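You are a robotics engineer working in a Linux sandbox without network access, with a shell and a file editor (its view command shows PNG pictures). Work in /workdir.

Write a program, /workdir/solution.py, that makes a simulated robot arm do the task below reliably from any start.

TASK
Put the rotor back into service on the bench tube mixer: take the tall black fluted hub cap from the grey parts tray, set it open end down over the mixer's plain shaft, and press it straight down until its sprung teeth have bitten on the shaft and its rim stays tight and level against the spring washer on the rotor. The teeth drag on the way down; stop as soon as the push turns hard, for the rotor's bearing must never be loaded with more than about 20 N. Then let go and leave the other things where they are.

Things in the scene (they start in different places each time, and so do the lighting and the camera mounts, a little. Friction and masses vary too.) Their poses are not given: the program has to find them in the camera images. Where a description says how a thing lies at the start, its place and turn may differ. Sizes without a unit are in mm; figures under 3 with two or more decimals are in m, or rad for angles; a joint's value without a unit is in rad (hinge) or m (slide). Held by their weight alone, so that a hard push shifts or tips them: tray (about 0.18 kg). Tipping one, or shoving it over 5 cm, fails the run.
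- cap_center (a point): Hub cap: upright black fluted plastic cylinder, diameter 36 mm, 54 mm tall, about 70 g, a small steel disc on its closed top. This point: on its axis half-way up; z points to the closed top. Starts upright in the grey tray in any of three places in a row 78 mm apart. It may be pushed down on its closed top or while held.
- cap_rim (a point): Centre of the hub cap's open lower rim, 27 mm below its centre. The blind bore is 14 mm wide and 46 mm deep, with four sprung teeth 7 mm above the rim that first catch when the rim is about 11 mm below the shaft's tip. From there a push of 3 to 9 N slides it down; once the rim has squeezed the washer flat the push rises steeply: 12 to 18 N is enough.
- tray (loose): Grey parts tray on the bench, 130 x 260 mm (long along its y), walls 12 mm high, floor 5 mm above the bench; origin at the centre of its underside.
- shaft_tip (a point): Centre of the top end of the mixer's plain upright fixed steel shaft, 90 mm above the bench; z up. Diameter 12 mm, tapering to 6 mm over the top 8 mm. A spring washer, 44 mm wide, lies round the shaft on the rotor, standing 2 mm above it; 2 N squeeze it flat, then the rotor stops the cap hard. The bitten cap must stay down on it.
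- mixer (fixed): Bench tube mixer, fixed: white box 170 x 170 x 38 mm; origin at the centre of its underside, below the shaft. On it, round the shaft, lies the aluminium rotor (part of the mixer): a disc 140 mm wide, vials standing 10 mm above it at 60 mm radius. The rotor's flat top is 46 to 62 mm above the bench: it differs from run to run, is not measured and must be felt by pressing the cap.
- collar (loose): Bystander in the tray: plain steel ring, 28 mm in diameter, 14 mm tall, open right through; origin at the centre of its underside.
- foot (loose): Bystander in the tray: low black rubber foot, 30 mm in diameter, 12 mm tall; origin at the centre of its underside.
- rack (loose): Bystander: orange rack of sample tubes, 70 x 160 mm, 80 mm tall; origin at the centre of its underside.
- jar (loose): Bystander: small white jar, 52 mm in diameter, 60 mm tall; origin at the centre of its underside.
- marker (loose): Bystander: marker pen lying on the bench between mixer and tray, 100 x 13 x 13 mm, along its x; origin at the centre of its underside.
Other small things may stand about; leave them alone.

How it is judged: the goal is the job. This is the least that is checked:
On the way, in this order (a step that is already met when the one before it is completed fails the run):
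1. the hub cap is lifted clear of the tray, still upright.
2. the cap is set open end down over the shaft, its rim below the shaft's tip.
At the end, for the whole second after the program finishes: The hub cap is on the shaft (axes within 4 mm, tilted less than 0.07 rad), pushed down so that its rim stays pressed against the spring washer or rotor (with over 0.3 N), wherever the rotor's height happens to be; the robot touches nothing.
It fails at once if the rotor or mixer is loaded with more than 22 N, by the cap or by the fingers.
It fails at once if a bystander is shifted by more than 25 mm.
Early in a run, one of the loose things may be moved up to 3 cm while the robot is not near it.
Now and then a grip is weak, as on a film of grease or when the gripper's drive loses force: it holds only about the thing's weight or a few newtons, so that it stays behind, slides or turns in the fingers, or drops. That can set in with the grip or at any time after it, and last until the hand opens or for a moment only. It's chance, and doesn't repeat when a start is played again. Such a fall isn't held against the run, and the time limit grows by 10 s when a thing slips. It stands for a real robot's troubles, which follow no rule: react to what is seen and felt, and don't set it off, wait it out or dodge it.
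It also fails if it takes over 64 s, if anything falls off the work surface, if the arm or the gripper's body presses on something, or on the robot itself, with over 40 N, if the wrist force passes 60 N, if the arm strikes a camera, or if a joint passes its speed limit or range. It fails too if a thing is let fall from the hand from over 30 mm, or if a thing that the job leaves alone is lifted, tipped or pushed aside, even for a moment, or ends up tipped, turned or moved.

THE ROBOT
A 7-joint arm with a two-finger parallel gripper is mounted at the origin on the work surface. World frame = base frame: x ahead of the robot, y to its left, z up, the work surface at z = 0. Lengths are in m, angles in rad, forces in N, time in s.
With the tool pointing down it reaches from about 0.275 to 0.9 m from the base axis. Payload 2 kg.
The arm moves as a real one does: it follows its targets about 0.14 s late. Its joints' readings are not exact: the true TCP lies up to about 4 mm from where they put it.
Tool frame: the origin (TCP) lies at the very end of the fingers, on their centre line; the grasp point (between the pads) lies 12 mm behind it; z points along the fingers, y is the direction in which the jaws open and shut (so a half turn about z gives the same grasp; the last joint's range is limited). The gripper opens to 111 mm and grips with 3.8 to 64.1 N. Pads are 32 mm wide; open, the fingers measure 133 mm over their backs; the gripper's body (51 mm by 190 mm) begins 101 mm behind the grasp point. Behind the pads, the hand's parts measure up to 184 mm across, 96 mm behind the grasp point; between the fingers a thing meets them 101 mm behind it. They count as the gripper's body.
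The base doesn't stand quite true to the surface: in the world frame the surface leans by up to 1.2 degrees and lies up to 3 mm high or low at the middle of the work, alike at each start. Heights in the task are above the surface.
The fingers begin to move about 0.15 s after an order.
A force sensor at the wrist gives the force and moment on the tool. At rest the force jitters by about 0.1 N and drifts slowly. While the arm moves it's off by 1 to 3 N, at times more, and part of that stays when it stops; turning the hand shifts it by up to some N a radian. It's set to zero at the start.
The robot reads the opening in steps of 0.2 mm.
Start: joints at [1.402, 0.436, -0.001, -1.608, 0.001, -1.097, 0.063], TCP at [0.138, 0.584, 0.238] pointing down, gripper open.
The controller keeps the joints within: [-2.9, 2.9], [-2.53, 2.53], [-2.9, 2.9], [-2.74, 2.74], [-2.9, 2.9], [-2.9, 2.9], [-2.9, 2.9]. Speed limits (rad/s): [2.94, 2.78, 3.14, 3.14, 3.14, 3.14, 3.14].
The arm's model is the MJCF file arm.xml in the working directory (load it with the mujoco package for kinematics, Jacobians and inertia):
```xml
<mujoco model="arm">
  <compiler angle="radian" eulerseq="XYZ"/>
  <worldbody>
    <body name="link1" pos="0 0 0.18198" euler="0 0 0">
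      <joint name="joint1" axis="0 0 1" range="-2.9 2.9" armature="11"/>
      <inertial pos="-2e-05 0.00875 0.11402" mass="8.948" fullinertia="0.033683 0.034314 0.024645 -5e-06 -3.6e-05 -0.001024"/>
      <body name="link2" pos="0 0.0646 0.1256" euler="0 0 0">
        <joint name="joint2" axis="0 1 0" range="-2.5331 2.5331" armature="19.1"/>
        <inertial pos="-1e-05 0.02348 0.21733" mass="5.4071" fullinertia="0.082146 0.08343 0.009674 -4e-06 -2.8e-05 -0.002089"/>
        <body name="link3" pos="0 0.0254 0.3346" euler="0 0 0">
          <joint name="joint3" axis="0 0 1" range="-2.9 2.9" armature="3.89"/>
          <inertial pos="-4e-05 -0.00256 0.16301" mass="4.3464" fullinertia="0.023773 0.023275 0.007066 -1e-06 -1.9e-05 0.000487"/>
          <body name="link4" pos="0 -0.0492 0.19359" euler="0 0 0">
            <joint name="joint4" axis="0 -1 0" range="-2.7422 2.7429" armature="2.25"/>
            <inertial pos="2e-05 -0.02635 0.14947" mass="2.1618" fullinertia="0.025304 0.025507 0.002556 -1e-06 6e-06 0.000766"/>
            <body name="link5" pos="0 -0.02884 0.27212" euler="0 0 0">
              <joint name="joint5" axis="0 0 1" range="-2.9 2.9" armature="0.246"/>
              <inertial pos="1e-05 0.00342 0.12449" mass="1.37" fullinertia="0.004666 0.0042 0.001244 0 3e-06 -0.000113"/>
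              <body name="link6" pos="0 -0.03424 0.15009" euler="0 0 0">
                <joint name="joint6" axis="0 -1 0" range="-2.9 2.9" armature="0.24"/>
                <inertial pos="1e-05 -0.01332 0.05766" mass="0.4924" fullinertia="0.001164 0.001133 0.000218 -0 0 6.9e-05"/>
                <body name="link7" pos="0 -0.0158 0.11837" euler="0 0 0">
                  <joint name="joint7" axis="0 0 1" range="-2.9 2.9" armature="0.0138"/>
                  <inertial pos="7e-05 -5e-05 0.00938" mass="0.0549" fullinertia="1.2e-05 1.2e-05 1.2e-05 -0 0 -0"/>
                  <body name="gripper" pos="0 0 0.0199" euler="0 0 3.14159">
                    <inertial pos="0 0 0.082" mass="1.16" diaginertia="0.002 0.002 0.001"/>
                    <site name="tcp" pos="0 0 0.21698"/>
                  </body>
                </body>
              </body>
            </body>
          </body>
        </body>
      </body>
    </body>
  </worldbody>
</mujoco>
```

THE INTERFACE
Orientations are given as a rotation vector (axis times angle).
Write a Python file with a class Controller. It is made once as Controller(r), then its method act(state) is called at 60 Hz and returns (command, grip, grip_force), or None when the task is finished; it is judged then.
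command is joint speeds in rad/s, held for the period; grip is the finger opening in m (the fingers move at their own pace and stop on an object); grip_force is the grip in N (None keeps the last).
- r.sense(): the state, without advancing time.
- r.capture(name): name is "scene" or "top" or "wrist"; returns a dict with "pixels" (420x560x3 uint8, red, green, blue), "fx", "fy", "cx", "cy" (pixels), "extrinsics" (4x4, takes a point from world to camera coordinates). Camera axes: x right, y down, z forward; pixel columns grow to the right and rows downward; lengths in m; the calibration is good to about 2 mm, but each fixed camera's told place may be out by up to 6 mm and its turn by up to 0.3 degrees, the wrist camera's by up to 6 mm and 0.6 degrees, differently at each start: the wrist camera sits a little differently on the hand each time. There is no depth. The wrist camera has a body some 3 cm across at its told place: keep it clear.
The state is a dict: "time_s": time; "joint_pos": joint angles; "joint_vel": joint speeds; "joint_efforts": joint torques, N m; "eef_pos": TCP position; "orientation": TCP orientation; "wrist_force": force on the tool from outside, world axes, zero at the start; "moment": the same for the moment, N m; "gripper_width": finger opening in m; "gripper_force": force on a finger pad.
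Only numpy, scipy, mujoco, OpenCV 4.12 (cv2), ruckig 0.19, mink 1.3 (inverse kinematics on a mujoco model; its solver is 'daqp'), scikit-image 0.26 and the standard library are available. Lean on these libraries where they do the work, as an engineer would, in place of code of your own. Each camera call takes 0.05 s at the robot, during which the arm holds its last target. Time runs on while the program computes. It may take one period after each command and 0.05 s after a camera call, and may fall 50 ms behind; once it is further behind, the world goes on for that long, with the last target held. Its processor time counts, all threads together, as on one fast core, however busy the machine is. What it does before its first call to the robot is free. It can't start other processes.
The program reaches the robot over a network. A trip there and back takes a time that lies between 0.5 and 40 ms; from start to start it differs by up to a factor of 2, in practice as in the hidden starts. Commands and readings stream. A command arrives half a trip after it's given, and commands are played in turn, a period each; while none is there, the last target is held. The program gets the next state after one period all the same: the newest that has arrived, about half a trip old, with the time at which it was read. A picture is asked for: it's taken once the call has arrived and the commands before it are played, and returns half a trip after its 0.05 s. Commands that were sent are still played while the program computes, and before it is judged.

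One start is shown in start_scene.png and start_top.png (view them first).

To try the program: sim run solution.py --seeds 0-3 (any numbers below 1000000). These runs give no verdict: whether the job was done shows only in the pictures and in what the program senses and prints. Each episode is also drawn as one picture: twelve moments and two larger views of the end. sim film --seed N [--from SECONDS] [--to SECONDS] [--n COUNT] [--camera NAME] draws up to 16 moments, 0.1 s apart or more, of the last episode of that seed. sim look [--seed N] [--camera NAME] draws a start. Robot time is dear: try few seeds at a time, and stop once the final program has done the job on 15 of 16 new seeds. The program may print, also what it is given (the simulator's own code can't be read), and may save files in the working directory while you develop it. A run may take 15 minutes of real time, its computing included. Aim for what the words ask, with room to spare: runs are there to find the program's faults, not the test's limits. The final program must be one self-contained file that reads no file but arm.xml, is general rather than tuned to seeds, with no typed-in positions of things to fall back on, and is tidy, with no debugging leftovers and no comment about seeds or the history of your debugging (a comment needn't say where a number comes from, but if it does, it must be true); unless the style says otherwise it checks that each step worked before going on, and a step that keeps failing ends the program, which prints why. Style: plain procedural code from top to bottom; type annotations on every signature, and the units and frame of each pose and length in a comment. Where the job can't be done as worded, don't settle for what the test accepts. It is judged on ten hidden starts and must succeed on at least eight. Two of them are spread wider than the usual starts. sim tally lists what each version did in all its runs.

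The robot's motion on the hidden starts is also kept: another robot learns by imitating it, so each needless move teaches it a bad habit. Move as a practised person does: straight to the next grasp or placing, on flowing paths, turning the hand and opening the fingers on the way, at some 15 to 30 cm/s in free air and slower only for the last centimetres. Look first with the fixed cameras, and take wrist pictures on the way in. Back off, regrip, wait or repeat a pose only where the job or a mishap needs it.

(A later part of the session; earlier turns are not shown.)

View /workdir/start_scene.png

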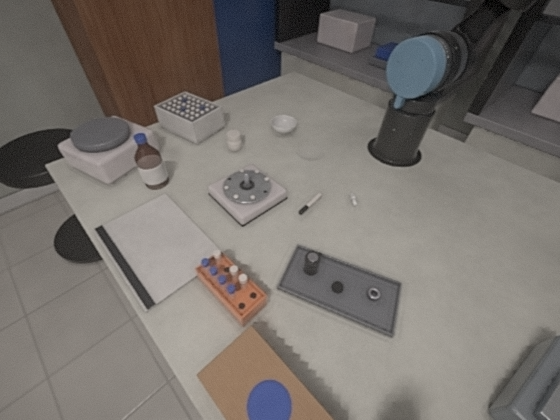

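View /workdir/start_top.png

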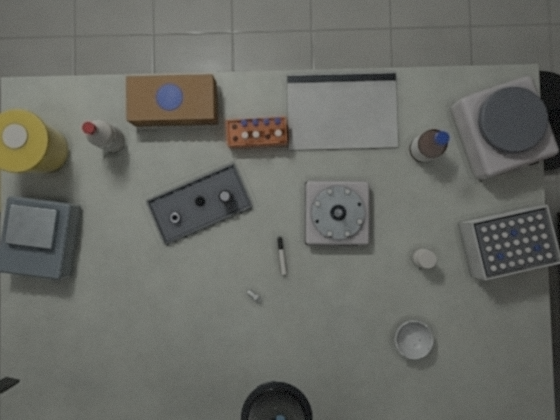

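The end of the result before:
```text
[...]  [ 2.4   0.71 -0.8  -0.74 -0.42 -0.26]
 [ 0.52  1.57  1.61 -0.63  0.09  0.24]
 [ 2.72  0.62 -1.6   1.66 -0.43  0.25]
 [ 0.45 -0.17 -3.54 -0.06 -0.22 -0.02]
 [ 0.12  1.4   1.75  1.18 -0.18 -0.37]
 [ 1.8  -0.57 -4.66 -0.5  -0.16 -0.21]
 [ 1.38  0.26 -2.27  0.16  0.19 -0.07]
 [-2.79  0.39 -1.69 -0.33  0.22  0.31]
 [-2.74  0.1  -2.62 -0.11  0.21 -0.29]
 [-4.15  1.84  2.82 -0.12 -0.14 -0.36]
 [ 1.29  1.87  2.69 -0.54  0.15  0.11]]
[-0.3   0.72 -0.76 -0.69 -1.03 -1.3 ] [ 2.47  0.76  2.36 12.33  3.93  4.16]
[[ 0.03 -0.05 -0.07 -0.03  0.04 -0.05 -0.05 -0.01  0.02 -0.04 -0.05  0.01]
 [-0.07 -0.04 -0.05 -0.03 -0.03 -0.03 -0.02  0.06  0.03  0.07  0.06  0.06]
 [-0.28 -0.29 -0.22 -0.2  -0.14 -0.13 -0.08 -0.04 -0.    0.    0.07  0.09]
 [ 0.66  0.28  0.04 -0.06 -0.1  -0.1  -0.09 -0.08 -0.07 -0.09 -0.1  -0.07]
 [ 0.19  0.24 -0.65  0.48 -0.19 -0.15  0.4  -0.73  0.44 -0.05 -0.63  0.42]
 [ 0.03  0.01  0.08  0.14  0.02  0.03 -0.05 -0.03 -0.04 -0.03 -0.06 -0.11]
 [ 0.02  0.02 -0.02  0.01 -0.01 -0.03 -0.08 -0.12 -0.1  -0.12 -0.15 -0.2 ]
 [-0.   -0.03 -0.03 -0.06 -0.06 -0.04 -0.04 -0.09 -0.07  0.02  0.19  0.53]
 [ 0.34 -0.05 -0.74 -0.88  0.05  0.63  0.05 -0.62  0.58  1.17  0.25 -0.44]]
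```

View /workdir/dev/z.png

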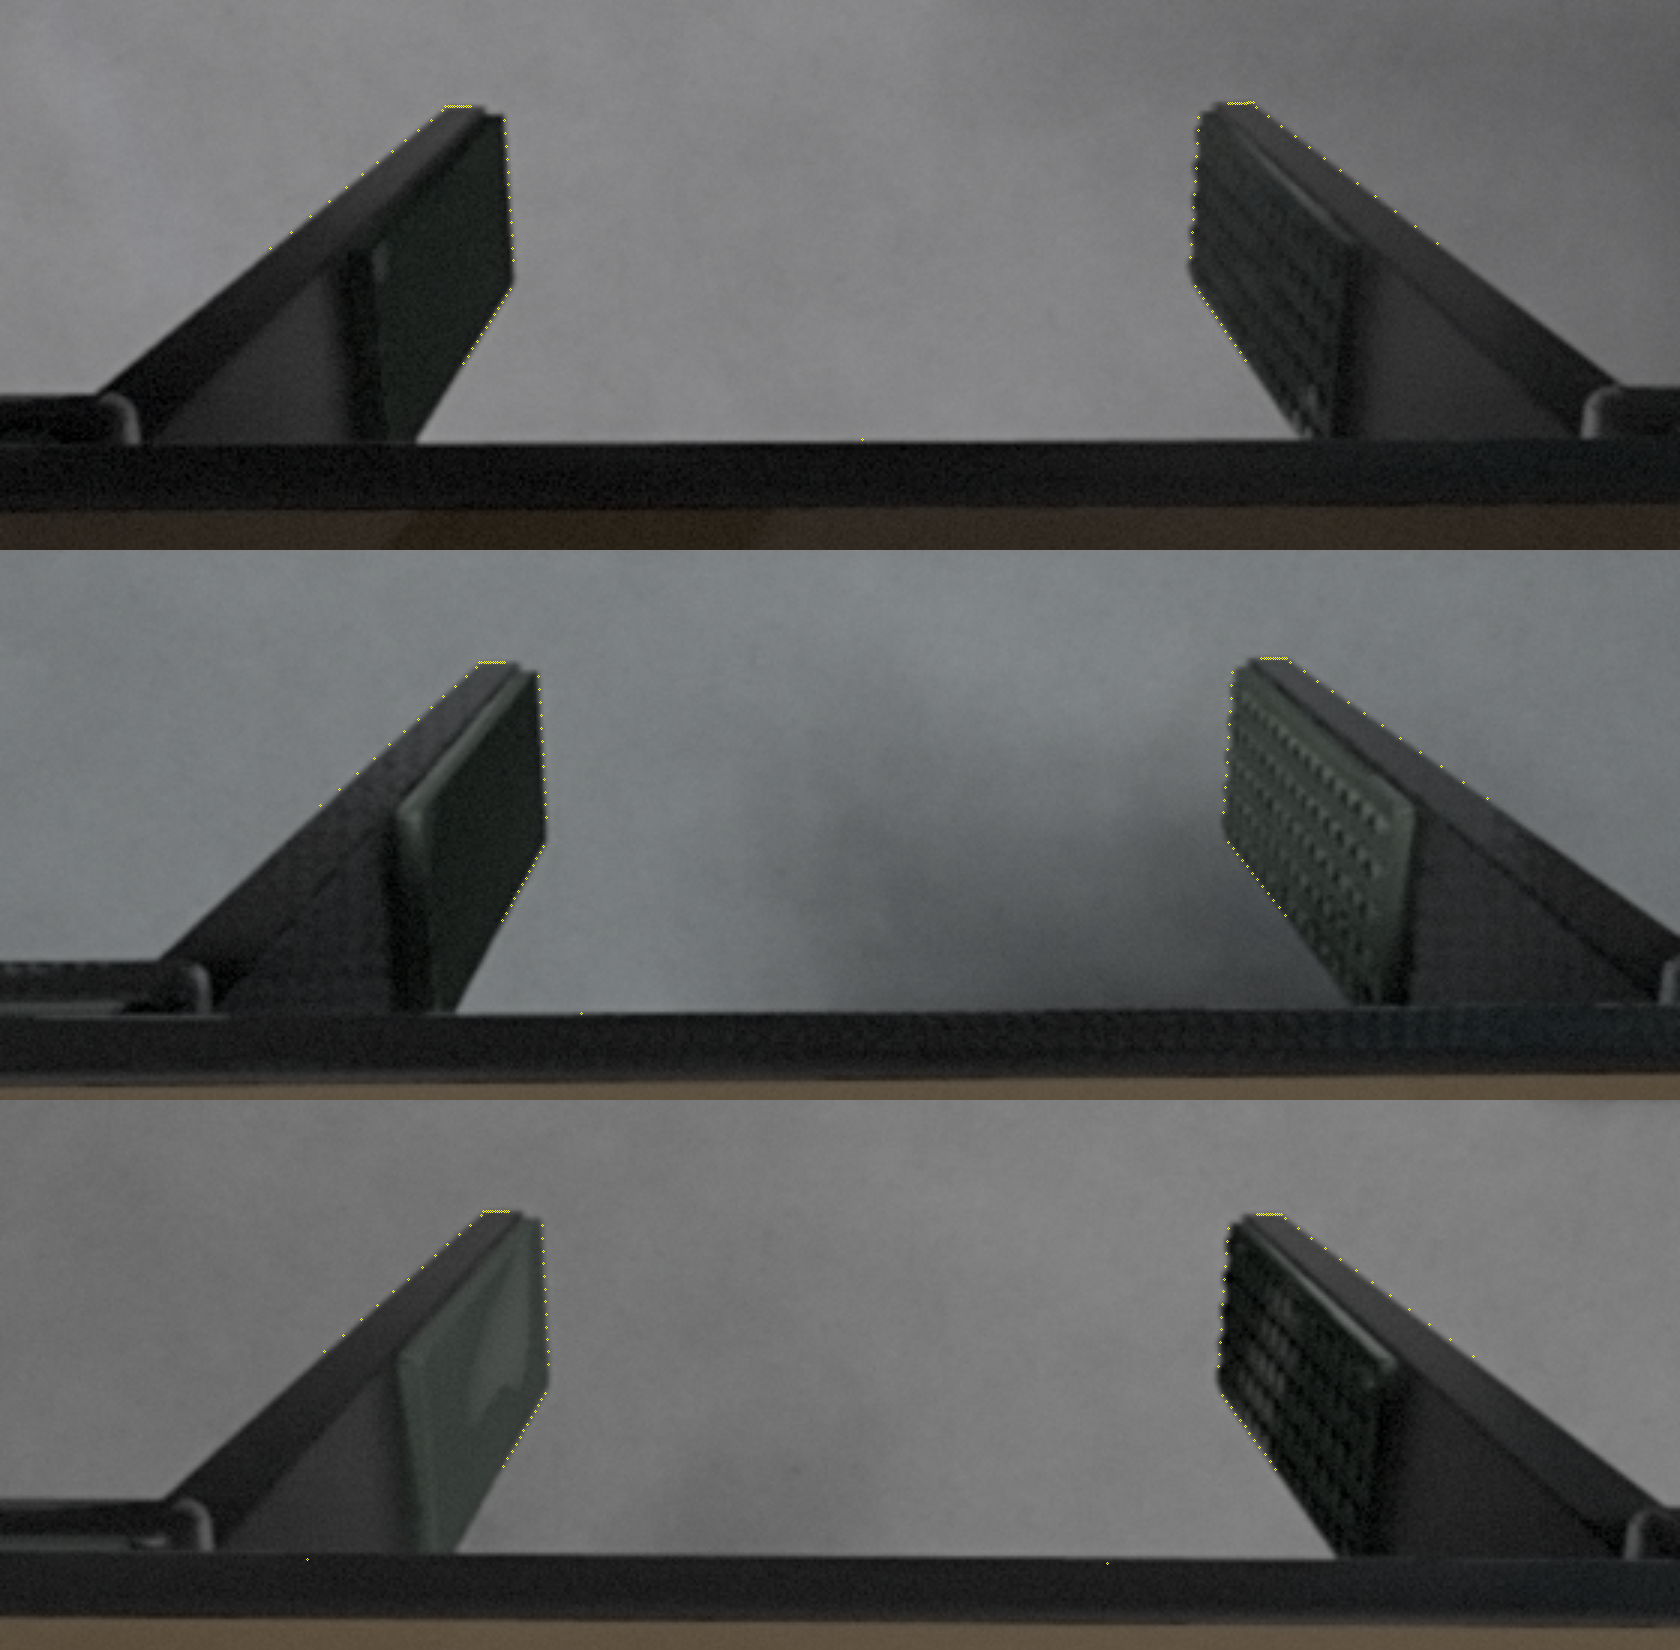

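```bash
cd /workdir; sed -i 's/m0=np.array(\[.016,-.113,.0665,.0665,.016,-.016,.0555,0,.016,.0555,0\])/m0=np.array([.0255,-.125,.065,.0665,.0145,-.016,.0555,0,.0145,.0555,0])/; s/np.array(\[.02,.02,.002/np.array([.00005,.02,.002/; s/for reach in(22,12,6,3,3)/for reach in(26,12,6,3,3)/; s/\[xf,-.065,ztf\],\[xf,-.061,ztf\]/[xf,-.0635,ztf],[xf,-.06,ztf]/; s/\[xf,.061,ztf\],\[xf,.065,ztf\]/[xf,.06,ztf],[xf,.0635,ztf]/' dev/cal.py; python dev/cal.py
```

```text
[  25.49 -120.71   64.77   66.46   14.27  -15.48   56.29   -0.5    14.5    56.09    0.11] 0.18790159786723115
[  25.5  -122.12   64.61   65.84   14.36  -15.75   56.35   -0.66   14.58   56.23   -0.23] 0.08831293720208802
[  25.5  -122.37   64.6    65.74   14.3   -15.83   56.36   -0.76   14.59   56.23   -0.36] 0.08282189409999063
[  25.5  -122.37   64.62   65.69   14.3   -15.82   56.36   -0.77   14.63   56.24   -0.34] 0.08411331869854896
[  25.5  -122.37   64.62   65.66   14.3   -15.82   56.36   -0.77   14.65   56.24   -0.34] 0.08371789013494112
[[-4.37  1.75 -1.24 -0.18 -0.09 -0.25]
 [ 2.22  2.97 -1.71 -0.1  -0.38 -0.26]
 [-0.31  3.52  0.9  -0.08  0.32  0.26]
 [ 1.4  -4.69  0.02  0.1  -0.05  0.33]
 [ 0.22 -0.26 -3.44 -0.11 -0.17 -0.02]
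 [-0.62 -2.75  3.07 -0.05  0.01 -0.35]
 [ 1.46  0.49 -5.06 -0.22 -0.07 -0.22]
 [ 1.25  0.98 -2.55  0.34  0.22 -0.08]
 [-2.9   1.04 -1.91 -0.16  0.24  0.3 ]
 [-3.02 -0.59 -2.29 -0.34  0.27 -0.29]
 [-4.44  2.15  2.69 -0.06 -0.06 -0.35]
 [ 0.04  3.38  2.17 -0.12  0.5   0.16]]
[-0.76  0.66 -0.78 -1.42  1.09 -1.1 ] [2.25 2.37 2.45 2.84 4.14 4.37]
[[ 0.04 -0.03 -0.05 -0.01  0.05 -0.03 -0.03  0.02  0.04 -0.01 -0.02  0.03]
 [-0.02  0.02 -0.02  0.01 -0.05 -0.02 -0.02  0.06  0.    0.03  0.   -0.  ]
 [ 0.   -0.03 -0.03 -0.02 -0.    0.01 -0.01  0.03  0.02 -0.01  0.03  0.03]
 [-0.04 -0.03 -0.01 -0.01 -0.01 -0.   -0.02 -0.02  0.01  0.04  0.08  0.13]
 [ 0.11  0.27 -0.66  0.49 -0.14 -0.23  0.41 -0.69  0.43  0.02 -0.65  0.42]
 [ 0.08 -0.02  0.13  0.04  0.06  0.01 -0.04 -0.05 -0.02  0.   -0.1  -0.11]
 [-0.03 -0.04 -0.    0.02 -0.02 -0.01 -0.01  0.    0.03  0.02  0.02  0.01]
 [ 0.14  0.08  0.03 -0.01 -0.02 -0.02 -0.04 -0.05 -0.04 -0.03 -0.04 -0.08]
 [-0.02 -0.05 -0.03 -0.01 -0.06  0.01  0.    0.03  0.06  0.   -0.    0.07]]
```

```bash
cd /workdir; cat > dev/circ.py <<'E'
import sys;sys.path.insert(0,'dev')
from cal import *
m=np.load('dev/m.npy')
def circ(v,c,r,sign,reaches,a=np.linspace(0,2*np.pi,60,endpoint=False),fixz=False):
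    ring=np.c_[np.cos(a),np.sin(a),0*a];c=np.array(c,float)
    for reach in reaches:
        uv=project(v,c+r*ring);n=project(v,c+1.01*r*ring)-uv;n*=sign/np.linalg.norm(n,axis=1)[:,None]
        e,st=edges(v['g'],uv,n,reach)
        R=least_squares(lambda c:((project(v,c+r*ring)-e)*n).sum(1),c,loss='cauchy',f_scale=max(.5,reach/4),x_scale=.001);c=R.x
    return c,np.mean(abs(R.fun)<1),np.median(st)
for f in sorted(glob.glob('dev/p1_*')):
    log,pics=pickle.load(open(f,'rb'));P={p['tag']:p for p in pics}
    for p in pics:p['g']=cv2.cvtColor(p['pixels'],cv2.COLOR_RGB2GRAY).astype(np.float32)
    v=dict(P['start']);M=v['extrinsics']=v['extrinsics']@T(v['s']['eef_pos'],v['s']['orientation']);c=np.zeros(6)
    for reach in(26,10,3):
        uv,n=pts(v,m,c);e=edges(v['g'],uv,n,reach)[0]
        c=least_squares(lambda c:np.r_[((pts(v,m,c)[0]-e)*n).sum(1)/.4,c/sig],c,loss='soft_l1',f_scale=2,x_scale=.001).x
    print(f,c*1e3);F=T(c[:3],c[3:]);cc=cap(P['top'],P['scene'])[0][:2];mm=mixer(P['top'])[:2];print(cc*1e3,mm*1e3)
    for t in 'in50 in10 above down closed lifted m30 m m2 m3'.split():
        v=dict(P[t]);W=np.linalg.inv(v['extrinsics'])@M;v['extrinsics']=F@v['extrinsics']
        held=t in'lifted m30 m m2 m3'.split();g=(W@loc)[:3] if held else np.r_[cc,.059]
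        X=g[0]+np.arange(-.04,.04,.001);Y=g[1]+np.arange(-.04,.04,.001);im=plan(v,g[2],X,Y)
        pk=peak(np.minimum(rm(im,.001,0,.005),rm(im,.001,.007,.011))-rm(im,.001,.0135,.017),X,Y)
        o=circ(v,[*pk[:2],g[2]],.0117,-1,(5,2));loc=np.linalg.inv(W)@np.r_[o[0],1]
        s=f'{t:7s} {pk[2:]} {o[0]*1e3} {loc[:3]*1e3} {o[1]:.2f} {o[2]:.1f}'
        if t[0]=='m':
            o=circ(v,[*mm,.056],.022,1,(14,5,2));s+=f'  washer {o[0]*1e3} {o[1]:.2f} {o[2]:.1f}';mm=o[0][:2]
        print(s)
E
python dev/circ.py
```

```text
dev/p1_452_122.pkl [-0.29  3.52  0.91 -1.42  5.53  4.61]
[452.5 122.5] [ 535.  -287.5]
in50    [0.75 0.17] [446.34 123.3   61.06] [66.98 42.4  69.49] 0.97 21.4
in10    [0.64 0.26] [446.67 123.37  61.39] [25.47 12.05 57.1 ] 1.00 16.8
above   [0.78 0.34] [446.05 124.2   59.01] [-5.39  4.29 51.55] 1.00 28.4
down    [0.76 0.43] [445.81 124.21  58.36] [ -6.23   4.11 -24.25] 0.98 30.4
closed  [0.93 0.44] [449.14 127.06  58.57] [ -5.89  -0.25 -24.33] 1.00 23.5
lifted  [0.94 0.86] [447.86 126.65  98.67] [ -5.97  -0.22 -24.21] 0.98 23.9
m30     [1.   0.79] [ 491.42 -196.63  170.39] [ -6.16  -0.23 -23.74] 0.97 17.5  washer [ 525.03 -287.93   52.09] 0.98 20.3
m       [0.98 0.8 ] [ 503.32 -254.33  169.67] [ -5.86  -0.3  -24.43] 1.00 18.4  washer [ 524.81 -286.41   53.03] 1.00 25.3
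m2      [0.97 0.8 ] [ 513.38 -265.9   159.22] [ -5.98  -0.29 -24.22] 1.00 18.7  washer [ 524.78 -286.46   52.89] 0.95 24.0
m3      [1.   0.75] [ 531.06 -283.59  159.29] [ -5.9   -0.26 -24.39] 1.00 19.1  washer [ 527.4  -287.64   69.55] 0.45 18.1
dev/p1_552_117.pkl [ 0.23 -0.27 -3.44 -1.97 -2.93 -0.27]
[552.5 117.5] [ 545. -255.]
in50    [0.78 0.18] [552.95 124.2   55.15] [79.73 24.38 74.59] 1.00 28.3
in10    [0.8 0.2] [552.77 124.69  55.02] [26.73 -1.14 62.7 ] 1.00 31.7
above   [0.51 0.24] [553.17 124.32  57.83] [-4.02 -4.41 52.88] 1.00 16.7
down    [0.74 0.44] [553.19 124.23  57.43] [ -4.49  -4.81 -23.52] 1.00 19.3
closed  [0.99 0.46] [550.36 121.01  57.91] [ -4.36  -0.28 -23.63] 1.00 18.5
lifted  [1.02 0.73] [549.19 120.55  98.47] [ -4.24  -0.26 -23.85] 0.98 17.6
m30     [0.93 0.7 ] [ 521.49 -165.72  168.34] [ -4.84  -0.23 -22.14] 0.98 16.1  washer [ 540.87 -249.68   49.37] 1.00 26.4
m       [0.93 0.7 ] [ 513.67 -222.76  166.77] [ -5.17  -0.28 -21.48] 0.97 15.7  washer [ 540.69 -249.25   49.25] 0.97 27.7
m2      [0.96 0.64] [ 524.04 -234.01  156.68] [ -5.08  -0.27 -21.7 ] 1.00 16.4  washer [ 540.68 -249.35   49.66] 0.87 26.6
m3      [0.96 0.71] [ 541.46 -251.5   155.98] [ -5.36  -0.27 -21.06] 0.98 15.9  washer [ 541.32 -250.26   56.49] 0.67 19.2
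dev/p1_587_102.pkl [ 2.22  2.96 -1.71 -1.67 -6.56 -4.56]
[587.5 102.5] [ 482.5 -262.5]
in50    [0.81 0.16] [581.5  104.07  55.74] [77.05 28.62 73.13] 1.00 29.2
in10    [0.8  0.28] [581.29 104.49  55.4 ] [26.08  5.77 61.99] 1.00 33.7
above   [0.88 0.36] [581.11 104.81  55.  ] [-5.95  3.71 55.82] 1.00 42.0
down    [0.87 0.7 ] [580.87 104.99  54.43] [ -6.7    3.3  -20.56] 1.00 52.9
closed  [1.01 0.68] [583.36 107.47  54.41] [ -6.81   0.01 -20.14] 1.00 55.3
lifted  [1.01 0.66] [582.29 107.22  94.87] [ -6.84   0.01 -20.11] 1.00 51.0
m30     [1.11 0.69] [ 476.77 -175.2   166.47] [ -6.38  -0.1  -21.02] 0.98 35.9  washer [ 475.22 -261.63   59.68] 1.00 28.2
m       [1.1  0.68] [ 450.26 -229.56  166.44] [ -6.38  -0.14 -21.04] 0.98 33.1  washer [ 475.14 -261.16   59.08] 1.00 28.8
m2      [1.1  0.68] [ 460.59 -240.59  156.06] [ -6.39  -0.15 -21.04] 1.00 33.8  washer [ 475.07 -261.1    59.85] 0.93 26.0
m3      [1.11 0.73] [ 478.15 -258.37  156.03] [ -6.34  -0.15 -21.12] 0.98 33.4  washer [ 475.58 -261.47   62.96] 0.67 27.1
dev/p1_587_352.pkl [-4.36  1.75 -1.24 -3.21 -1.55 -4.3 ]
[587.5 352.5] [ 572.5 -152.5]
in50    [0.65 0.12] [591.44 345.67  53.92] [83.16  5.75 77.2 ] 1.00 22.2
in10    [0.7  0.17] [591.27 346.09  53.37] [35.03 -2.73 65.37] 1.00 28.4
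above   [0.73 0.2 ] [591.15 346.38  52.92] [ 7.19  2.43 57.92] 1.00 33.6
down    [0.73 0.38] [591.12 346.58  52.77] [  6.67   2.01 -18.93] 1.00 42.9
closed  [0.9  0.54] [592.66 348.17  52.52] [  6.59   0.06 -18.24] 1.00 40.3
lifted  [0.94 0.55] [591.97 347.68  93.28] [  6.6    0.07 -18.32] 1.00 38.1
m30     [0.85 0.39] [555.53 -72.02 163.61] [  6.48  -0.01 -18.14] 1.00 31.7  washer [ 574.11 -161.22   54.36] 1.00 19.0
m       [0.85 0.52] [ 549.33 -128.35  163.3 ] [  6.48  -0.05 -18.23] 1.00 30.7  washer [ 573.84 -161.     53.09] 1.00 18.0
m2      [0.85 0.5 ] [ 559.59 -139.93  153.09] [  6.47  -0.05 -18.18] 1.00 31.0  washer [ 573.89 -160.99   54.01] 0.90 17.5
m3      [0.86 0.49] [ 577.26 -157.62  153.18] [  6.54  -0.05 -18.36] 1.00 31.0  washer [ 574.03 -161.16   54.4 ] 0.65 15.9
```

```bash
cd /workdir; { cat dev/base.py; sed -n '3,/^sig=/p' dev/cal.py; sed -n '3,/return c,np.mean/p' dev/circ.py; cat <<'E'
NAME='p2'
def job(a):
    top=snap(a,'top','top');sc=snap(a,'scene','scene');v=dict(snap(a,'start'))
    G=lambda v:cv2.cvtColor(v['pixels'],cv2.COLOR_RGB2GRAY).astype(np.float32)
    cc=cap(top,sc)[0][:2];mm=mixer(top)[:2];a.id=f'{int(cc[0]*1000)}_{int(cc[1]*1000)}'
    M=v['extrinsics']=v['extrinsics']@T(a.s['eef_pos'],a.s['orientation']);c=np.zeros(6)
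    for reach in(26,10,3):
        uv,n=pts(v,m,c);e=edges(G(v),uv,n,reach)[0]
        c=least_squares(lambda c:np.r_[((pts(v,m,c)[0]-e)*n).sum(1)/.4,c/sig],c,loss='soft_l1',f_scale=2,x_scale=.001).x
    F=T(c[:3],c[3:])
    def look(t):
        v=dict(snap(a,t));v['g']=G(v);v['W']=np.linalg.inv(v['extrinsics'])@M;v['extrinsics']=F@v['extrinsics'];return v
    yaw=-np.pi/4;ex=np.array([np.cos(yaw),np.sin(yaw)]);P=lambda xy,z:np.array([*xy,z,yaw,0,0])
    a.grip=.075
    yield from move(a,P(cc,.10),near=.03);v=look('in')
    X=cc[0]+np.arange(-.05,.05,.001);Y=cc[1]+np.arange(-.05,.05,.001);im=plan(v,.059,X,Y)
    pk=peak(np.minimum(rm(im,.001,0,.005),rm(im,.001,.007,.011))-rm(im,.001,.0135,.017),X,Y)
    d=circ(v,[*pk[:2],.059],.0117,-1,(5,2))[0]
    yield from move(a,P(d[:2],.09),near=.01)
    yield from move(a,P(d[:2],.025),.12);yield from wait(a,.1)
    a.grip=.0;a.tag='close';yield from wait(a,.45);v=look('closed');a.tag='lift'
    d2=circ(v,d,.0117,-1,(6,2))[0];loc=np.linalg.inv(v['W'])@np.r_[d2,1];print(d*1e3,d2*1e3,loc*1e3)
    yield from move(a,P(d[:2],.13),near=.04);look('lifted');a.tag='carry'
    yield from move(a,P(mm,.128),near=.035);v=look('m')
    w=circ(v,[*mm,.056],.022,1,(16,5,2));d=circ(v,(v['W']@loc)[:3],.0117,-1,(6,2));loc=np.linalg.inv(v['W'])@np.r_[d[0],1]
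    print(w[0]*1e3,w[1:],loc*1e3,d[1:]);w=w[0]
    xy=w[:2]-(rot(P(mm,0))@loc[:3])[:2]
    yield from move(a,P(xy,.12));yield from wait(a,.4);look('over');a.tag='press'
    f0=np.mean([l['wrist_force'] for l in a.log[-8:]],0);p=P(xy,.12)
    while p[2]>.058:
        f=a.s['wrist_force']-f0
        if f[2]>13:break
        rim=p[2]-(.054+loc[2])
        p[2]-=DT*(.01 if rim>w[2]+.003 else .002)
        yield from step(a,p)
    a.tag='hold'
    for _ in range(40):yield from step(a,p)
    look('pressed');a.tag='open';a.grip=.06
    for _ in range(40):yield from step(a,p)
    look('open');a.i.current_position=list(p)
    yield from move(a,P(xy,.15));look('end')
E
} > probe2.py; sim run probe2.py --seeds 4-7 | grep -v drawn; cat > dev/f.py <<'E'
import pickle,sys,numpy as np
np.set_printoptions(precision=2,suppress=True,linewidth=160)
for f in sys.argv[1:]:
    log,_=pickle.load(open(f,'rb'));i=[k for k,l in enumerate(log) if l['tag']=='press'];f0=np.mean([l['wrist_force'] for l in log[i[0]-8:i[0]]],0);print(f)
    for l in log[i[0]:i[-1]-36:16]+log[i[-1]-36:i[-1]+75:5]:print(f"{l['time_s']:.2f} {l['tag']} {l['ref'][2]*1e3:.2f}",(l['eef_pos']-l['ref'][:3])*1e3,l['wrist_force']-f0)
E
python dev/f.py dev/p2_*
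```

```text
seed 4: ran (17.5 s, 0.08 s of it while the program computed)
  peaks (forces smoothed over 0.04 s; joint_speed as a share of its limit): {'wrist_N': 13.81, 'joint_speed': 0.2}
  printed:
    [534.91 311.28  56.42] [535.67 311.55  56.22] [   0.18   -0.12  -30.92 1000.  ]
    [ 562.09 -210.82   59.7 ] (np.float64(0.9666666666666667), np.float32(28.35086)) [  -0.58   -0.07  -29.08 1000.  ] (np.float64(1.0), np.float32(19.22723))
    dev/p2_532_307.pkl
seed 5: ran (17.72 s, 0.1 s of it while the program computed)
  peaks (forces smoothed over 0.04 s; joint_speed as a share of its limit): {'wrist_N': 14.93, 'joint_speed': 0.23}
  printed:
    [582.41  42.29  57.26] [582.42  43.28  54.09] [  -1.14   -0.19  -28.76 1000.  ]
    [ 483.   -249.83   54.62] (np.float64(1.0), np.float32(29.048088)) [  -0.65   -0.26  -29.81 1000.  ] (np.float64(0.9333333333333333), np.float32(25.14928))
    dev/p2_582_39.pkl
seed 6: ran (19.0 s, 0.07 s of it while the program computed)
  peaks (forces smoothed over 0.04 s; joint_speed as a share of its limit): {'wrist_N': 14.01, 'joint_speed': 0.2}
  printed:
    [455.69 186.11  59.46] [456.18 186.87  57.92] [  -0.47   -0.16  -32.53 1000.  ]
    [ 509.75 -313.43   48.43] (np.float64(1.0), np.float32(29.987337)) [  -1.29   -0.05  -30.68 1000.  ] (np.float64(1.0), np.float32(29.123592))
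    dev/p2_452_182.pkl
seed 7: ran (17.43 s, 0.07 s of it while the program computed)
  peaks (forces smoothed over 0.04 s; joint_speed as a share of its limit): {'wrist_N': 14.27, 'joint_speed': 0.19}
  printed:
    [526.03 226.37  55.77] [526.28 227.5   54.97] [  -0.87   -0.29  -29.62 1000.  ]
    [ 553.03 -202.18   59.71] (np.float64(1.0), np.float32(25.243374)) [  -0.82   -0.35  -29.84 1000.  ] (np.float64(0.9833333333333333), np.float32(19.437605))
    dev/p2_522_222.pkl
4 run
dev/p2_452_182.pkl
7.81 press 119.83 [0.89 0.26 0.72] [ 0.01 -0.01  0.02]
8.07 press 117.17 [ 1.02 -0.    1.77] [-0.14 -0.25  0.02]
8.34 press 114.50 [ 0.56 -0.18  1.52] [-0.36  0.02 -0.01]
8.61 press 111.83 [ 0.56 -0.15  1.57] [-0.07  0.19 -0.06]
8.88 press 109.17 [ 0.42 -0.31  1.58] [-0.23  0.03  0.17]
9.14 press 106.50 [ 0.42 -0.31  1.58] [-0.11 -0.02  0.21]
9.41 press 103.83 [ 0.43 -0.31  1.59] [ 0.34 -0.18 -0.09]
9.68 press 101.17 [ 0.21 -0.06  1.58] [-0.23  1.97  1.54]
9.94 press 98.50 [ 0.62 -0.29  1.76] [-0.45  1.69  2.92]
10.21 press 95.83 [ 0.55 -0.28  1.53] [-0.31  0.1   1.59]
10.47 press 93.17 [ 0.51 -0.3   1.53] [-0.1   0.36  0.83]
10.74 press 90.50 [ 0.43 -0.33  1.57] [-0.46  0.3   0.8 ]
11.01 press 87.83 [ 0.43 -0.32  1.57] [-0.39  0.47  0.84]
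11.28 press 85.17 [ 0.43 -0.32  1.57] [-0.35  0.18  1.04]
11.54 press 82.50 [ 0.43 -0.32  1.57] [-0.18  0.37  1.1 ]
11.81 press 79.83 [ 0.4  -0.35  1.57] [-0.18  0.4   1.35]
12.07 press 77.17 [ 0.41 -0.35  1.57] [-0.44  0.3   0.89]
12.34 press 74.63 [ 0.42 -0.35  1.44] [-0.01  0.17  1.37]
12.61 press 74.10 [ 0.37 -0.33  0.44] [-0.17  0.08  0.93]
12.88 press 73.57 [ 0.41 -0.36  0.56] [-0.11  0.39  0.17]
13.14 press 73.03 [ 0.42 -0.36  0.52] [-0.09  0.52  0.18]
13.41 press 72.50 [ 0.43 -0.35  0.51] [-0.24  0.27  0.31]
13.68 press 71.97 [ 0.42 -0.36  0.52] [-0.07  0.17  0.05]
13.94 press 71.43 [ 0.42 -0.36  0.51] [-0.41  0.33  0.72]
14.21 press 70.90 [ 0.44 -0.37  0.56] [-0.22  0.59  0.74]
14.47 press 70.37 [ 0.45 -0.38  0.55] [-0.26  0.52  1.26]
14.74 press 69.83 [ 0.45 -0.38  0.55] [-0.59  0.44  1.84]
14.81 press 69.70 [ 0.45 -0.38  0.54] [-0.33  0.42  2.12]
14.89 press 69.53 [ 0.46 -0.39  0.56] [-0.52  0.45  1.83]
14.97 press 69.37 [ 0.46 -0.39  0.56] [-0.49  0.68  2.25]
15.06 press 69.20 [ 0.48 -0.41  0.68] [-0.73  0.38  5.79]
15.14 press 69.03 [ 0.49 -0.42  0.84] [-1.    0.64  6.36]
15.22 press 68.87 [ 0.48 -0.42  0.99] [-1.39  1.18  9.59]
15.31 press 68.70 [ 0.49 -0.42  1.15] [-1.53  1.03 10.84]
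15.39 press 68.53 [ 0.48 -0.42  1.29] [-1.87  1.57 12.59]
15.47 hold 68.50 [ 0.48 -0.43  1.33] [-2.21  1.86 14.51]
15.56 hold 68.50 [ 0.49 -0.43  1.32] [-2.29  1.84 14.62]
15.64 hold 68.50 [ 0.48 -0.43  1.32] [-2.49  1.83 14.67]
15.72 hold 68.50 [ 0.49 -0.43  1.33] [-2.14  1.9  14.45]
15.81 hold 68.50 [ 0.48 -0.42  1.32] [-2.3   1.9  14.64]
15.89 hold 68.50 [ 0.49 -0.43  1.33] [-2.35  1.93 14.6 ]
15.97 hold 68.50 [ 0.48 -0.43  1.33] [-2.21  1.91 14.69]
16.06 hold 68.50 [ 0.49 -0.43  1.32] [-2.07  1.77 14.59]
16.20 open 68.50 [ 0.49 -0.42  1.32] [-2.26  1.9  14.5 ]
16.28 open 68.50 [ 0.49 -0.43  1.33] [-2.16  1.97 14.59]
16.37 open 68.50 [ 0.94 -0.67  0.69] [-0.09  0.02  0.52]
16.45 open 68.50 [ 0.57 -0.54  0.07] [ 0.01 -0.04  0.85]
16.53 open 68.50 [ 0.46 -0.5  -0.16] [ 0.07 -0.16  0.96]
16.62 open 68.50 [ 0.46 -0.5  -0.17] [0.05 0.01 0.61]
16.70 open 68.50 [ 0.47 -0.49 -0.17] [ 0.08 -0.02  0.61]
dev/p2_522_222.pkl
7.51 press 119.83 [0.66 0.47 0.6 ] [-0.14 -0.07  0.09]
7.78 press 117.17 [1.38 0.13 2.08] [ 0.09 -0.1   0.  ]
8.04 press 114.50 [ 0.78 -0.1   1.63] [ 0.18 -0.29 -0.15]
8.31 press 111.83 [ 0.64 -0.11  1.61] [-0.07 -0.55 -0.2 ]
8.57 press 109.17 [ 0.49 -0.28  1.6 ] [ 0.04 -0.39  0.03]
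8.84 press 106.50 [ 0.48 -0.28  1.6 ] [ 0.02 -0.24 -0.28]
9.11 press 103.83 [ 0.48 -0.26  1.59] [ 0.03  0.19 -0.4 ]
9.38 press 101.17 [ 0.48 -0.02  1.64] [-0.14  1.76  1.41]
9.64 press 98.50 [ 0.8  -0.14  1.81] [0.21 1.43 3.35]
9.91 press 95.83 [ 0.43 -0.21  1.5 ] [ 0.08 -0.1   1.3 ]
10.18 press 93.17 [ 0.4  -0.22  1.49] [-0.13 -0.14  0.44]
10.44 press 90.50 [ 0.48 -0.24  1.58] [-0.19 -0.2   0.78]
10.71 press 87.83 [ 0.49 -0.26  1.58] [-0.37  0.07  1.24]
10.97 press 86.50 [ 0.41 -0.26  0.53] [0.12 0.12 0.25]
11.24 press 85.97 [ 0.44 -0.25  0.57] [ 0.   -0.16  0.31]
11.51 press 85.43 [ 0.54 -0.28  0.55] [ 0.25 -0.1  -0.08]
11.78 press 84.90 [ 0.52 -0.28  0.53] [ 0.19 -0.07  0.14]
12.04 press 84.37 [ 0.48 -0.27  0.5 ] [0.24 0.02 0.33]
12.31 press 83.83 [ 0.48 -0.27  0.52] [ 0.38 -0.21  0.41]
12.57 press 83.30 [ 0.53 -0.28  0.59] [-0.08 -0.23  1.  ]
12.84 press 82.77 [ 0.55 -0.29  0.56] [ 0.21 -0.02  1.47]
13.11 press 82.23 [ 0.55 -0.3   0.57] [-0.03 -0.13  1.32]
13.29 press 81.87 [ 0.57 -0.3   0.59] [ 0.16 -0.22  2.71]
13.38 press 81.70 [ 0.55 -0.3   0.59] [ 0.08 -0.62  1.57]
13.46 press 81.53 [ 0.57 -0.31  0.58] [-0.13 -0.36  3.55]
13.54 press 81.37 [ 0.56 -0.33  0.73] [-0.5  -0.49  5.85]
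13.62 press 81.20 [ 0.57 -0.32  0.89] [-0.71 -0.12  6.19]
13.71 press 81.03 [ 0.57 -0.33  1.04] [-1.29  0.13  9.66]
13.79 press 80.87 [ 0.57 -0.33  1.19] [-1.24  0.46 10.78]
13.88 press 80.70 [ 0.58 -0.33  1.35] [-1.7   0.86 12.71]
13.96 hold 80.67 [ 0.58 -0.34  1.38] [-1.93  1.07 14.54]
14.04 hold 80.67 [ 0.57 -0.33  1.37] [-2.03  1.17 14.5 ]
14.12 hold 80.67 [ 0.58 -0.33  1.37] [-1.95  1.25 14.68]
14.21 hold 80.67 [ 0.58 -0.33  1.37] [-1.92  1.03 14.67]
14.29 hold 80.67 [ 0.58 -0.34  1.37] [-1.87  1.09 14.55]
14.38 hold 80.67 [ 0.58 -0.34  1.37] [-1.92  0.99 14.42]
14.46 hold 80.67 [ 0.57 -0.34  1.37] [-1.95  1.12 14.51]
14.54 hold 80.67 [ 0.58 -0.33  1.37] [-2.    1.16 14.59]
14.68 open 80.67 [ 0.57 -0.34  1.37] [-2.15  1.11 14.6 ]
14.76 open 80.67 [ 0.57 -0.34  1.37] [-1.85  1.2  14.48]
14.84 open 80.67 [ 0.73 -0.36  0.66] [ 0.24 -0.25  0.04]
14.93 open 80.67 [ 0.3  -0.23  0.  ] [-0.07 -0.13  0.46]
15.01 open 80.67 [ 0.2  -0.21 -0.21] [ 0.24 -0.35  0.35]
15.09 open 80.67 [ 0.2  -0.21 -0.22] [ 0.03 -0.46  0.49]
15.18 open 80.67 [ 0.2  -0.2  -0.22] [ 0.05 -0.13  0.27]
dev/p2_532_307.pkl
7.84 press 119.83 [0.53 0.34 0.42] [ 0.14  0.06 -0.05]
8.11 press 117.17 [1.51 0.03 2.58] [-0.08  0.13  0.11]
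8.38 press 114.50 [ 0.76 -0.25  1.74] [-0.04  0.19  0.01]
8.64 press 111.83 [ 0.55 -0.3   1.65] [ 0.23 -0.39  0.09]
8.91 press 109.17 [ 0.5  -0.22  1.6 ] [0.13 0.07 0.42]
9.18 press 106.50 [ 0.49 -0.22  1.58] [-0.03  0.09  0.51]
9.44 press 103.83 [ 0.49 -0.21  1.58] [0.16 0.03 0.34]
9.71 press 101.17 [0.34 0.08 1.61] [-0.17  1.93  2.27]
9.97 press 98.50 [ 0.85 -0.14  1.82] [-0.2  -0.3   3.19]
10.24 press 95.83 [ 0.52 -0.16  1.46] [0.09 0.29 1.22]
10.51 press 93.17 [ 0.41 -0.12  1.49] [-0.32 -0.07  0.89]
10.78 press 90.50 [ 0.5  -0.23  1.58] [-0.13 -0.33  1.01]
11.04 press 87.83 [ 0.49 -0.23  1.57] [-0.19  0.07  1.14]
11.31 press 87.03 [ 0.39 -0.19  0.42] [ 0.09 -0.1   0.12]
11.57 press 86.50 [ 0.47 -0.2   0.57] [-0.45  0.09  0.94]
11.84 press 85.97 [ 0.55 -0.25  0.53] [ 0.18 -0.02  0.66]
12.11 press 85.43 [ 0.53 -0.23  0.52] [ 0.14 -0.12  0.36]
12.38 press 84.90 [ 0.51 -0.23  0.52] [ 0.14 -0.05  0.42]
12.64 press 84.37 [ 0.52 -0.23  0.57] [-0.04  0.09  1.03]
12.91 press 83.83 [ 0.53 -0.23  0.57] [-0.03 -0.16  1.49]
13.18 press 83.30 [ 0.52 -0.24  0.56] [-0.1  -0.14  1.79]
13.38 press 82.90 [ 0.52 -0.24  0.53] [-0.26  0.05  2.05]
13.46 press 82.73 [ 0.53 -0.24  0.55] [-0.13 -0.01  2.42]
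13.54 press 82.57 [ 0.54 -0.25  0.6 ] [-0.17  0.13  4.66]
13.62 press 82.40 [ 0.58 -0.28  0.74] [-0.32  0.54  5.81]
13.71 press 82.23 [ 0.59 -0.29  0.88] [-0.61  0.79  8.15]
13.79 press 82.07 [ 0.6  -0.29  1.04] [-0.8   0.7   9.48]
13.88 press 81.90 [ 0.61 -0.3   1.19] [-0.84  1.03 10.89]
13.96 press 81.73 [ 0.63 -0.31  1.35] [-1.18  1.6  12.85]
14.04 hold 81.70 [ 0.64 -0.31  1.36] [-1.2   1.88 14.4 ]
14.12 hold 81.70 [ 0.63 -0.32  1.35] [-1.63  1.65 14.68]
14.21 hold 81.70 [ 0.63 -0.32  1.35] [-1.48  1.68 14.92]
14.29 hold 81.70 [ 0.64 -0.32  1.36] [-1.36  1.55 14.6 ]
14.38 hold 81.70 [ 0.65 -0.31  1.36] [-1.36  1.73 14.69]
14.46 hold 81.70 [ 0.64 -0.33  1.36] [-1.43  1.62 14.74]
14.54 hold 81.70 [ 0.64 -0.31  1.35] [-1.54  1.74 14.65]
14.62 hold 81.70 [ 0.64 -0.32  1.36] [-1.39  1.62 14.74]
14.76 open 81.70 [ 0.64 -0.32  1.36] [-1.34  1.55 14.86]
14.84 open 81.70 [ 0.64 -0.32  1.36] [-1.41  1.78 14.88]
14.93 open 81.70 [ 0.84 -0.36  0.64] [0.22 0.15 0.53]
15.01 open 81.70 [ 0.35 -0.23 -0.03] [-0.08 -0.26  0.83]
15.09 open 81.70 [ 0.26 -0.19 -0.25] [-0.05 -0.5   0.85]
15.18 open 81.70 [ 0.26 -0.19 -0.26] [-0.02 -0.35  0.93]
15.26 open 81.70 [ 0.26 -0.19 -0.26] [ 0.1  -0.35  0.87]
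dev/p2_582_39.pkl
6.95 press 119.83 [0.65 0.12 0.45] [0.12 0.13 0.06]
7.22 press 117.17 [ 0.93 -0.01  1.89] [-0.19 -0.18  0.05]
7.48 press 114.50 [0.67 0.09 1.52] [0.02 0.28 0.16]
7.75 press 111.83 [ 0.51 -0.25  1.59] [-0.12  0.27 -0.05]
8.02 press 109.17 [ 0.48 -0.31  1.57] [0.03 0.48 0.04]
8.28 press 106.50 [ 0.48 -0.31  1.57] [-0.24  0.21 -0.03]
8.55 press 103.83 [ 0.49 -0.31  1.57] [0.13 0.51 0.17]
8.82 press 101.17 [ 0.7  -0.15  1.7 ] [0.55 2.36 2.31]
9.08 press 98.50 [ 0.36 -0.05  1.52] [-0.5   1.22  3.05]
9.35 press 95.83 [ 0.64 -0.39  1.57] [ 0.15 -0.08  1.4 ]
9.62 press 93.17 [ 0.6  -0.38  1.57] [-0.13 -0.36  1.48]
9.88 press 90.50 [ 0.49 -0.32  1.56] [-0.28  0.07  0.91]
10.15 press 87.83 [ 0.48 -0.32  1.56] [ 0.05 -0.06  0.96]
10.42 press 85.17 [ 0.5  -0.32  1.57] [ 0.09 -0.04  1.03]
10.68 press 82.50 [ 0.5  -0.32  1.56] [-0.25 -0.01  0.74]
10.95 press 81.30 [ 0.4  -0.3   0.47] [ 0.03 -0.19  0.75]
11.22 press 80.77 [ 0.43 -0.28  0.53] [-0.09 -0.09  0.47]
11.48 press 80.23 [ 0.52 -0.33  0.52] [-0.16 -0.1   1.08]
11.75 press 79.70 [ 0.55 -0.34  0.52] [-0.29 -0.29  0.68]
12.02 press 79.17 [ 0.51 -0.32  0.5 ] [ 0.06 -0.23  0.76]
12.28 press 78.63 [ 0.46 -0.3   0.49] [-0.05 -0.31  0.56]
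12.55 press 78.10 [ 0.47 -0.3   0.49] [-0.18 -0.3   0.14]
12.82 press 77.57 [ 0.52 -0.33  0.51] [-0.17 -0.02  1.14]
13.08 press 77.03 [ 0.53 -0.34  0.53] [ 0.01 -0.19  1.13]
13.35 press 76.50 [ 0.55 -0.3   0.53] [-0.09 -0.2   1.28]
13.57 press 76.07 [ 0.55 -0.31  0.54] [-0.3  -0.21  2.62]
13.65 press 75.90 [ 0.55 -0.31  0.54] [-0.15 -0.27  2.22]
13.73 press 75.73 [ 0.54 -0.3   0.53] [-0.24 -0.5   1.68]
13.82 press 75.57 [ 0.56 -0.31  0.57] [-0.39  0.12  5.53]
13.90 press 75.40 [ 0.56 -0.3   0.73] [-0.37  0.45  6.71]
13.98 press 75.23 [ 0.56 -0.32  0.89] [-0.75  0.54  7.17]
14.07 press 75.07 [ 0.56 -0.32  1.04] [-1.11  0.87 11.33]
14.15 press 74.90 [ 0.56 -0.31  1.19] [-1.38  1.14 12.98]
14.23 hold 74.87 [ 0.56 -0.32  1.22] [-1.43  1.62 15.1 ]
14.32 hold 74.87 [ 0.56 -0.32  1.21] [-1.83  1.58 15.55]
14.40 hold 74.87 [ 0.57 -0.31  1.22] [-1.63  1.73 15.52]
14.48 hold 74.87 [ 0.56 -0.32  1.22] [-1.72  1.58 15.59]
14.57 hold 74.87 [ 0.57 -0.32  1.22] [-1.81  1.86 15.49]
14.65 hold 74.87 [ 0.56 -0.32  1.22] [-1.57  1.71 15.57]
14.73 hold 74.87 [ 0.57 -0.32  1.22] [-1.83  1.73 15.24]
14.82 hold 74.87 [ 0.57 -0.32  1.22] [-1.9   1.62 15.39]
14.96 open 74.87 [ 0.57 -0.32  1.22] [-1.76  1.92 15.79]
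15.04 open 74.87 [ 0.56 -0.32  1.22] [-1.85  1.83 15.53]
15.12 open 74.87 [ 0.72 -0.33  0.6 ] [-0.24 -0.06  0.39]
15.21 open 74.87 [ 0.34 -0.16  0.04] [-0.46  0.16  0.56]
15.29 open 74.87 [ 0.24 -0.13 -0.16] [-0.48  0.05  0.86]
15.38 open 74.87 [ 0.25 -0.13 -0.17] [-0.26  0.09  0.71]
15.46 open 74.87 [ 0.25 -0.13 -0.16] [-0.27  0.1   0.86]
```

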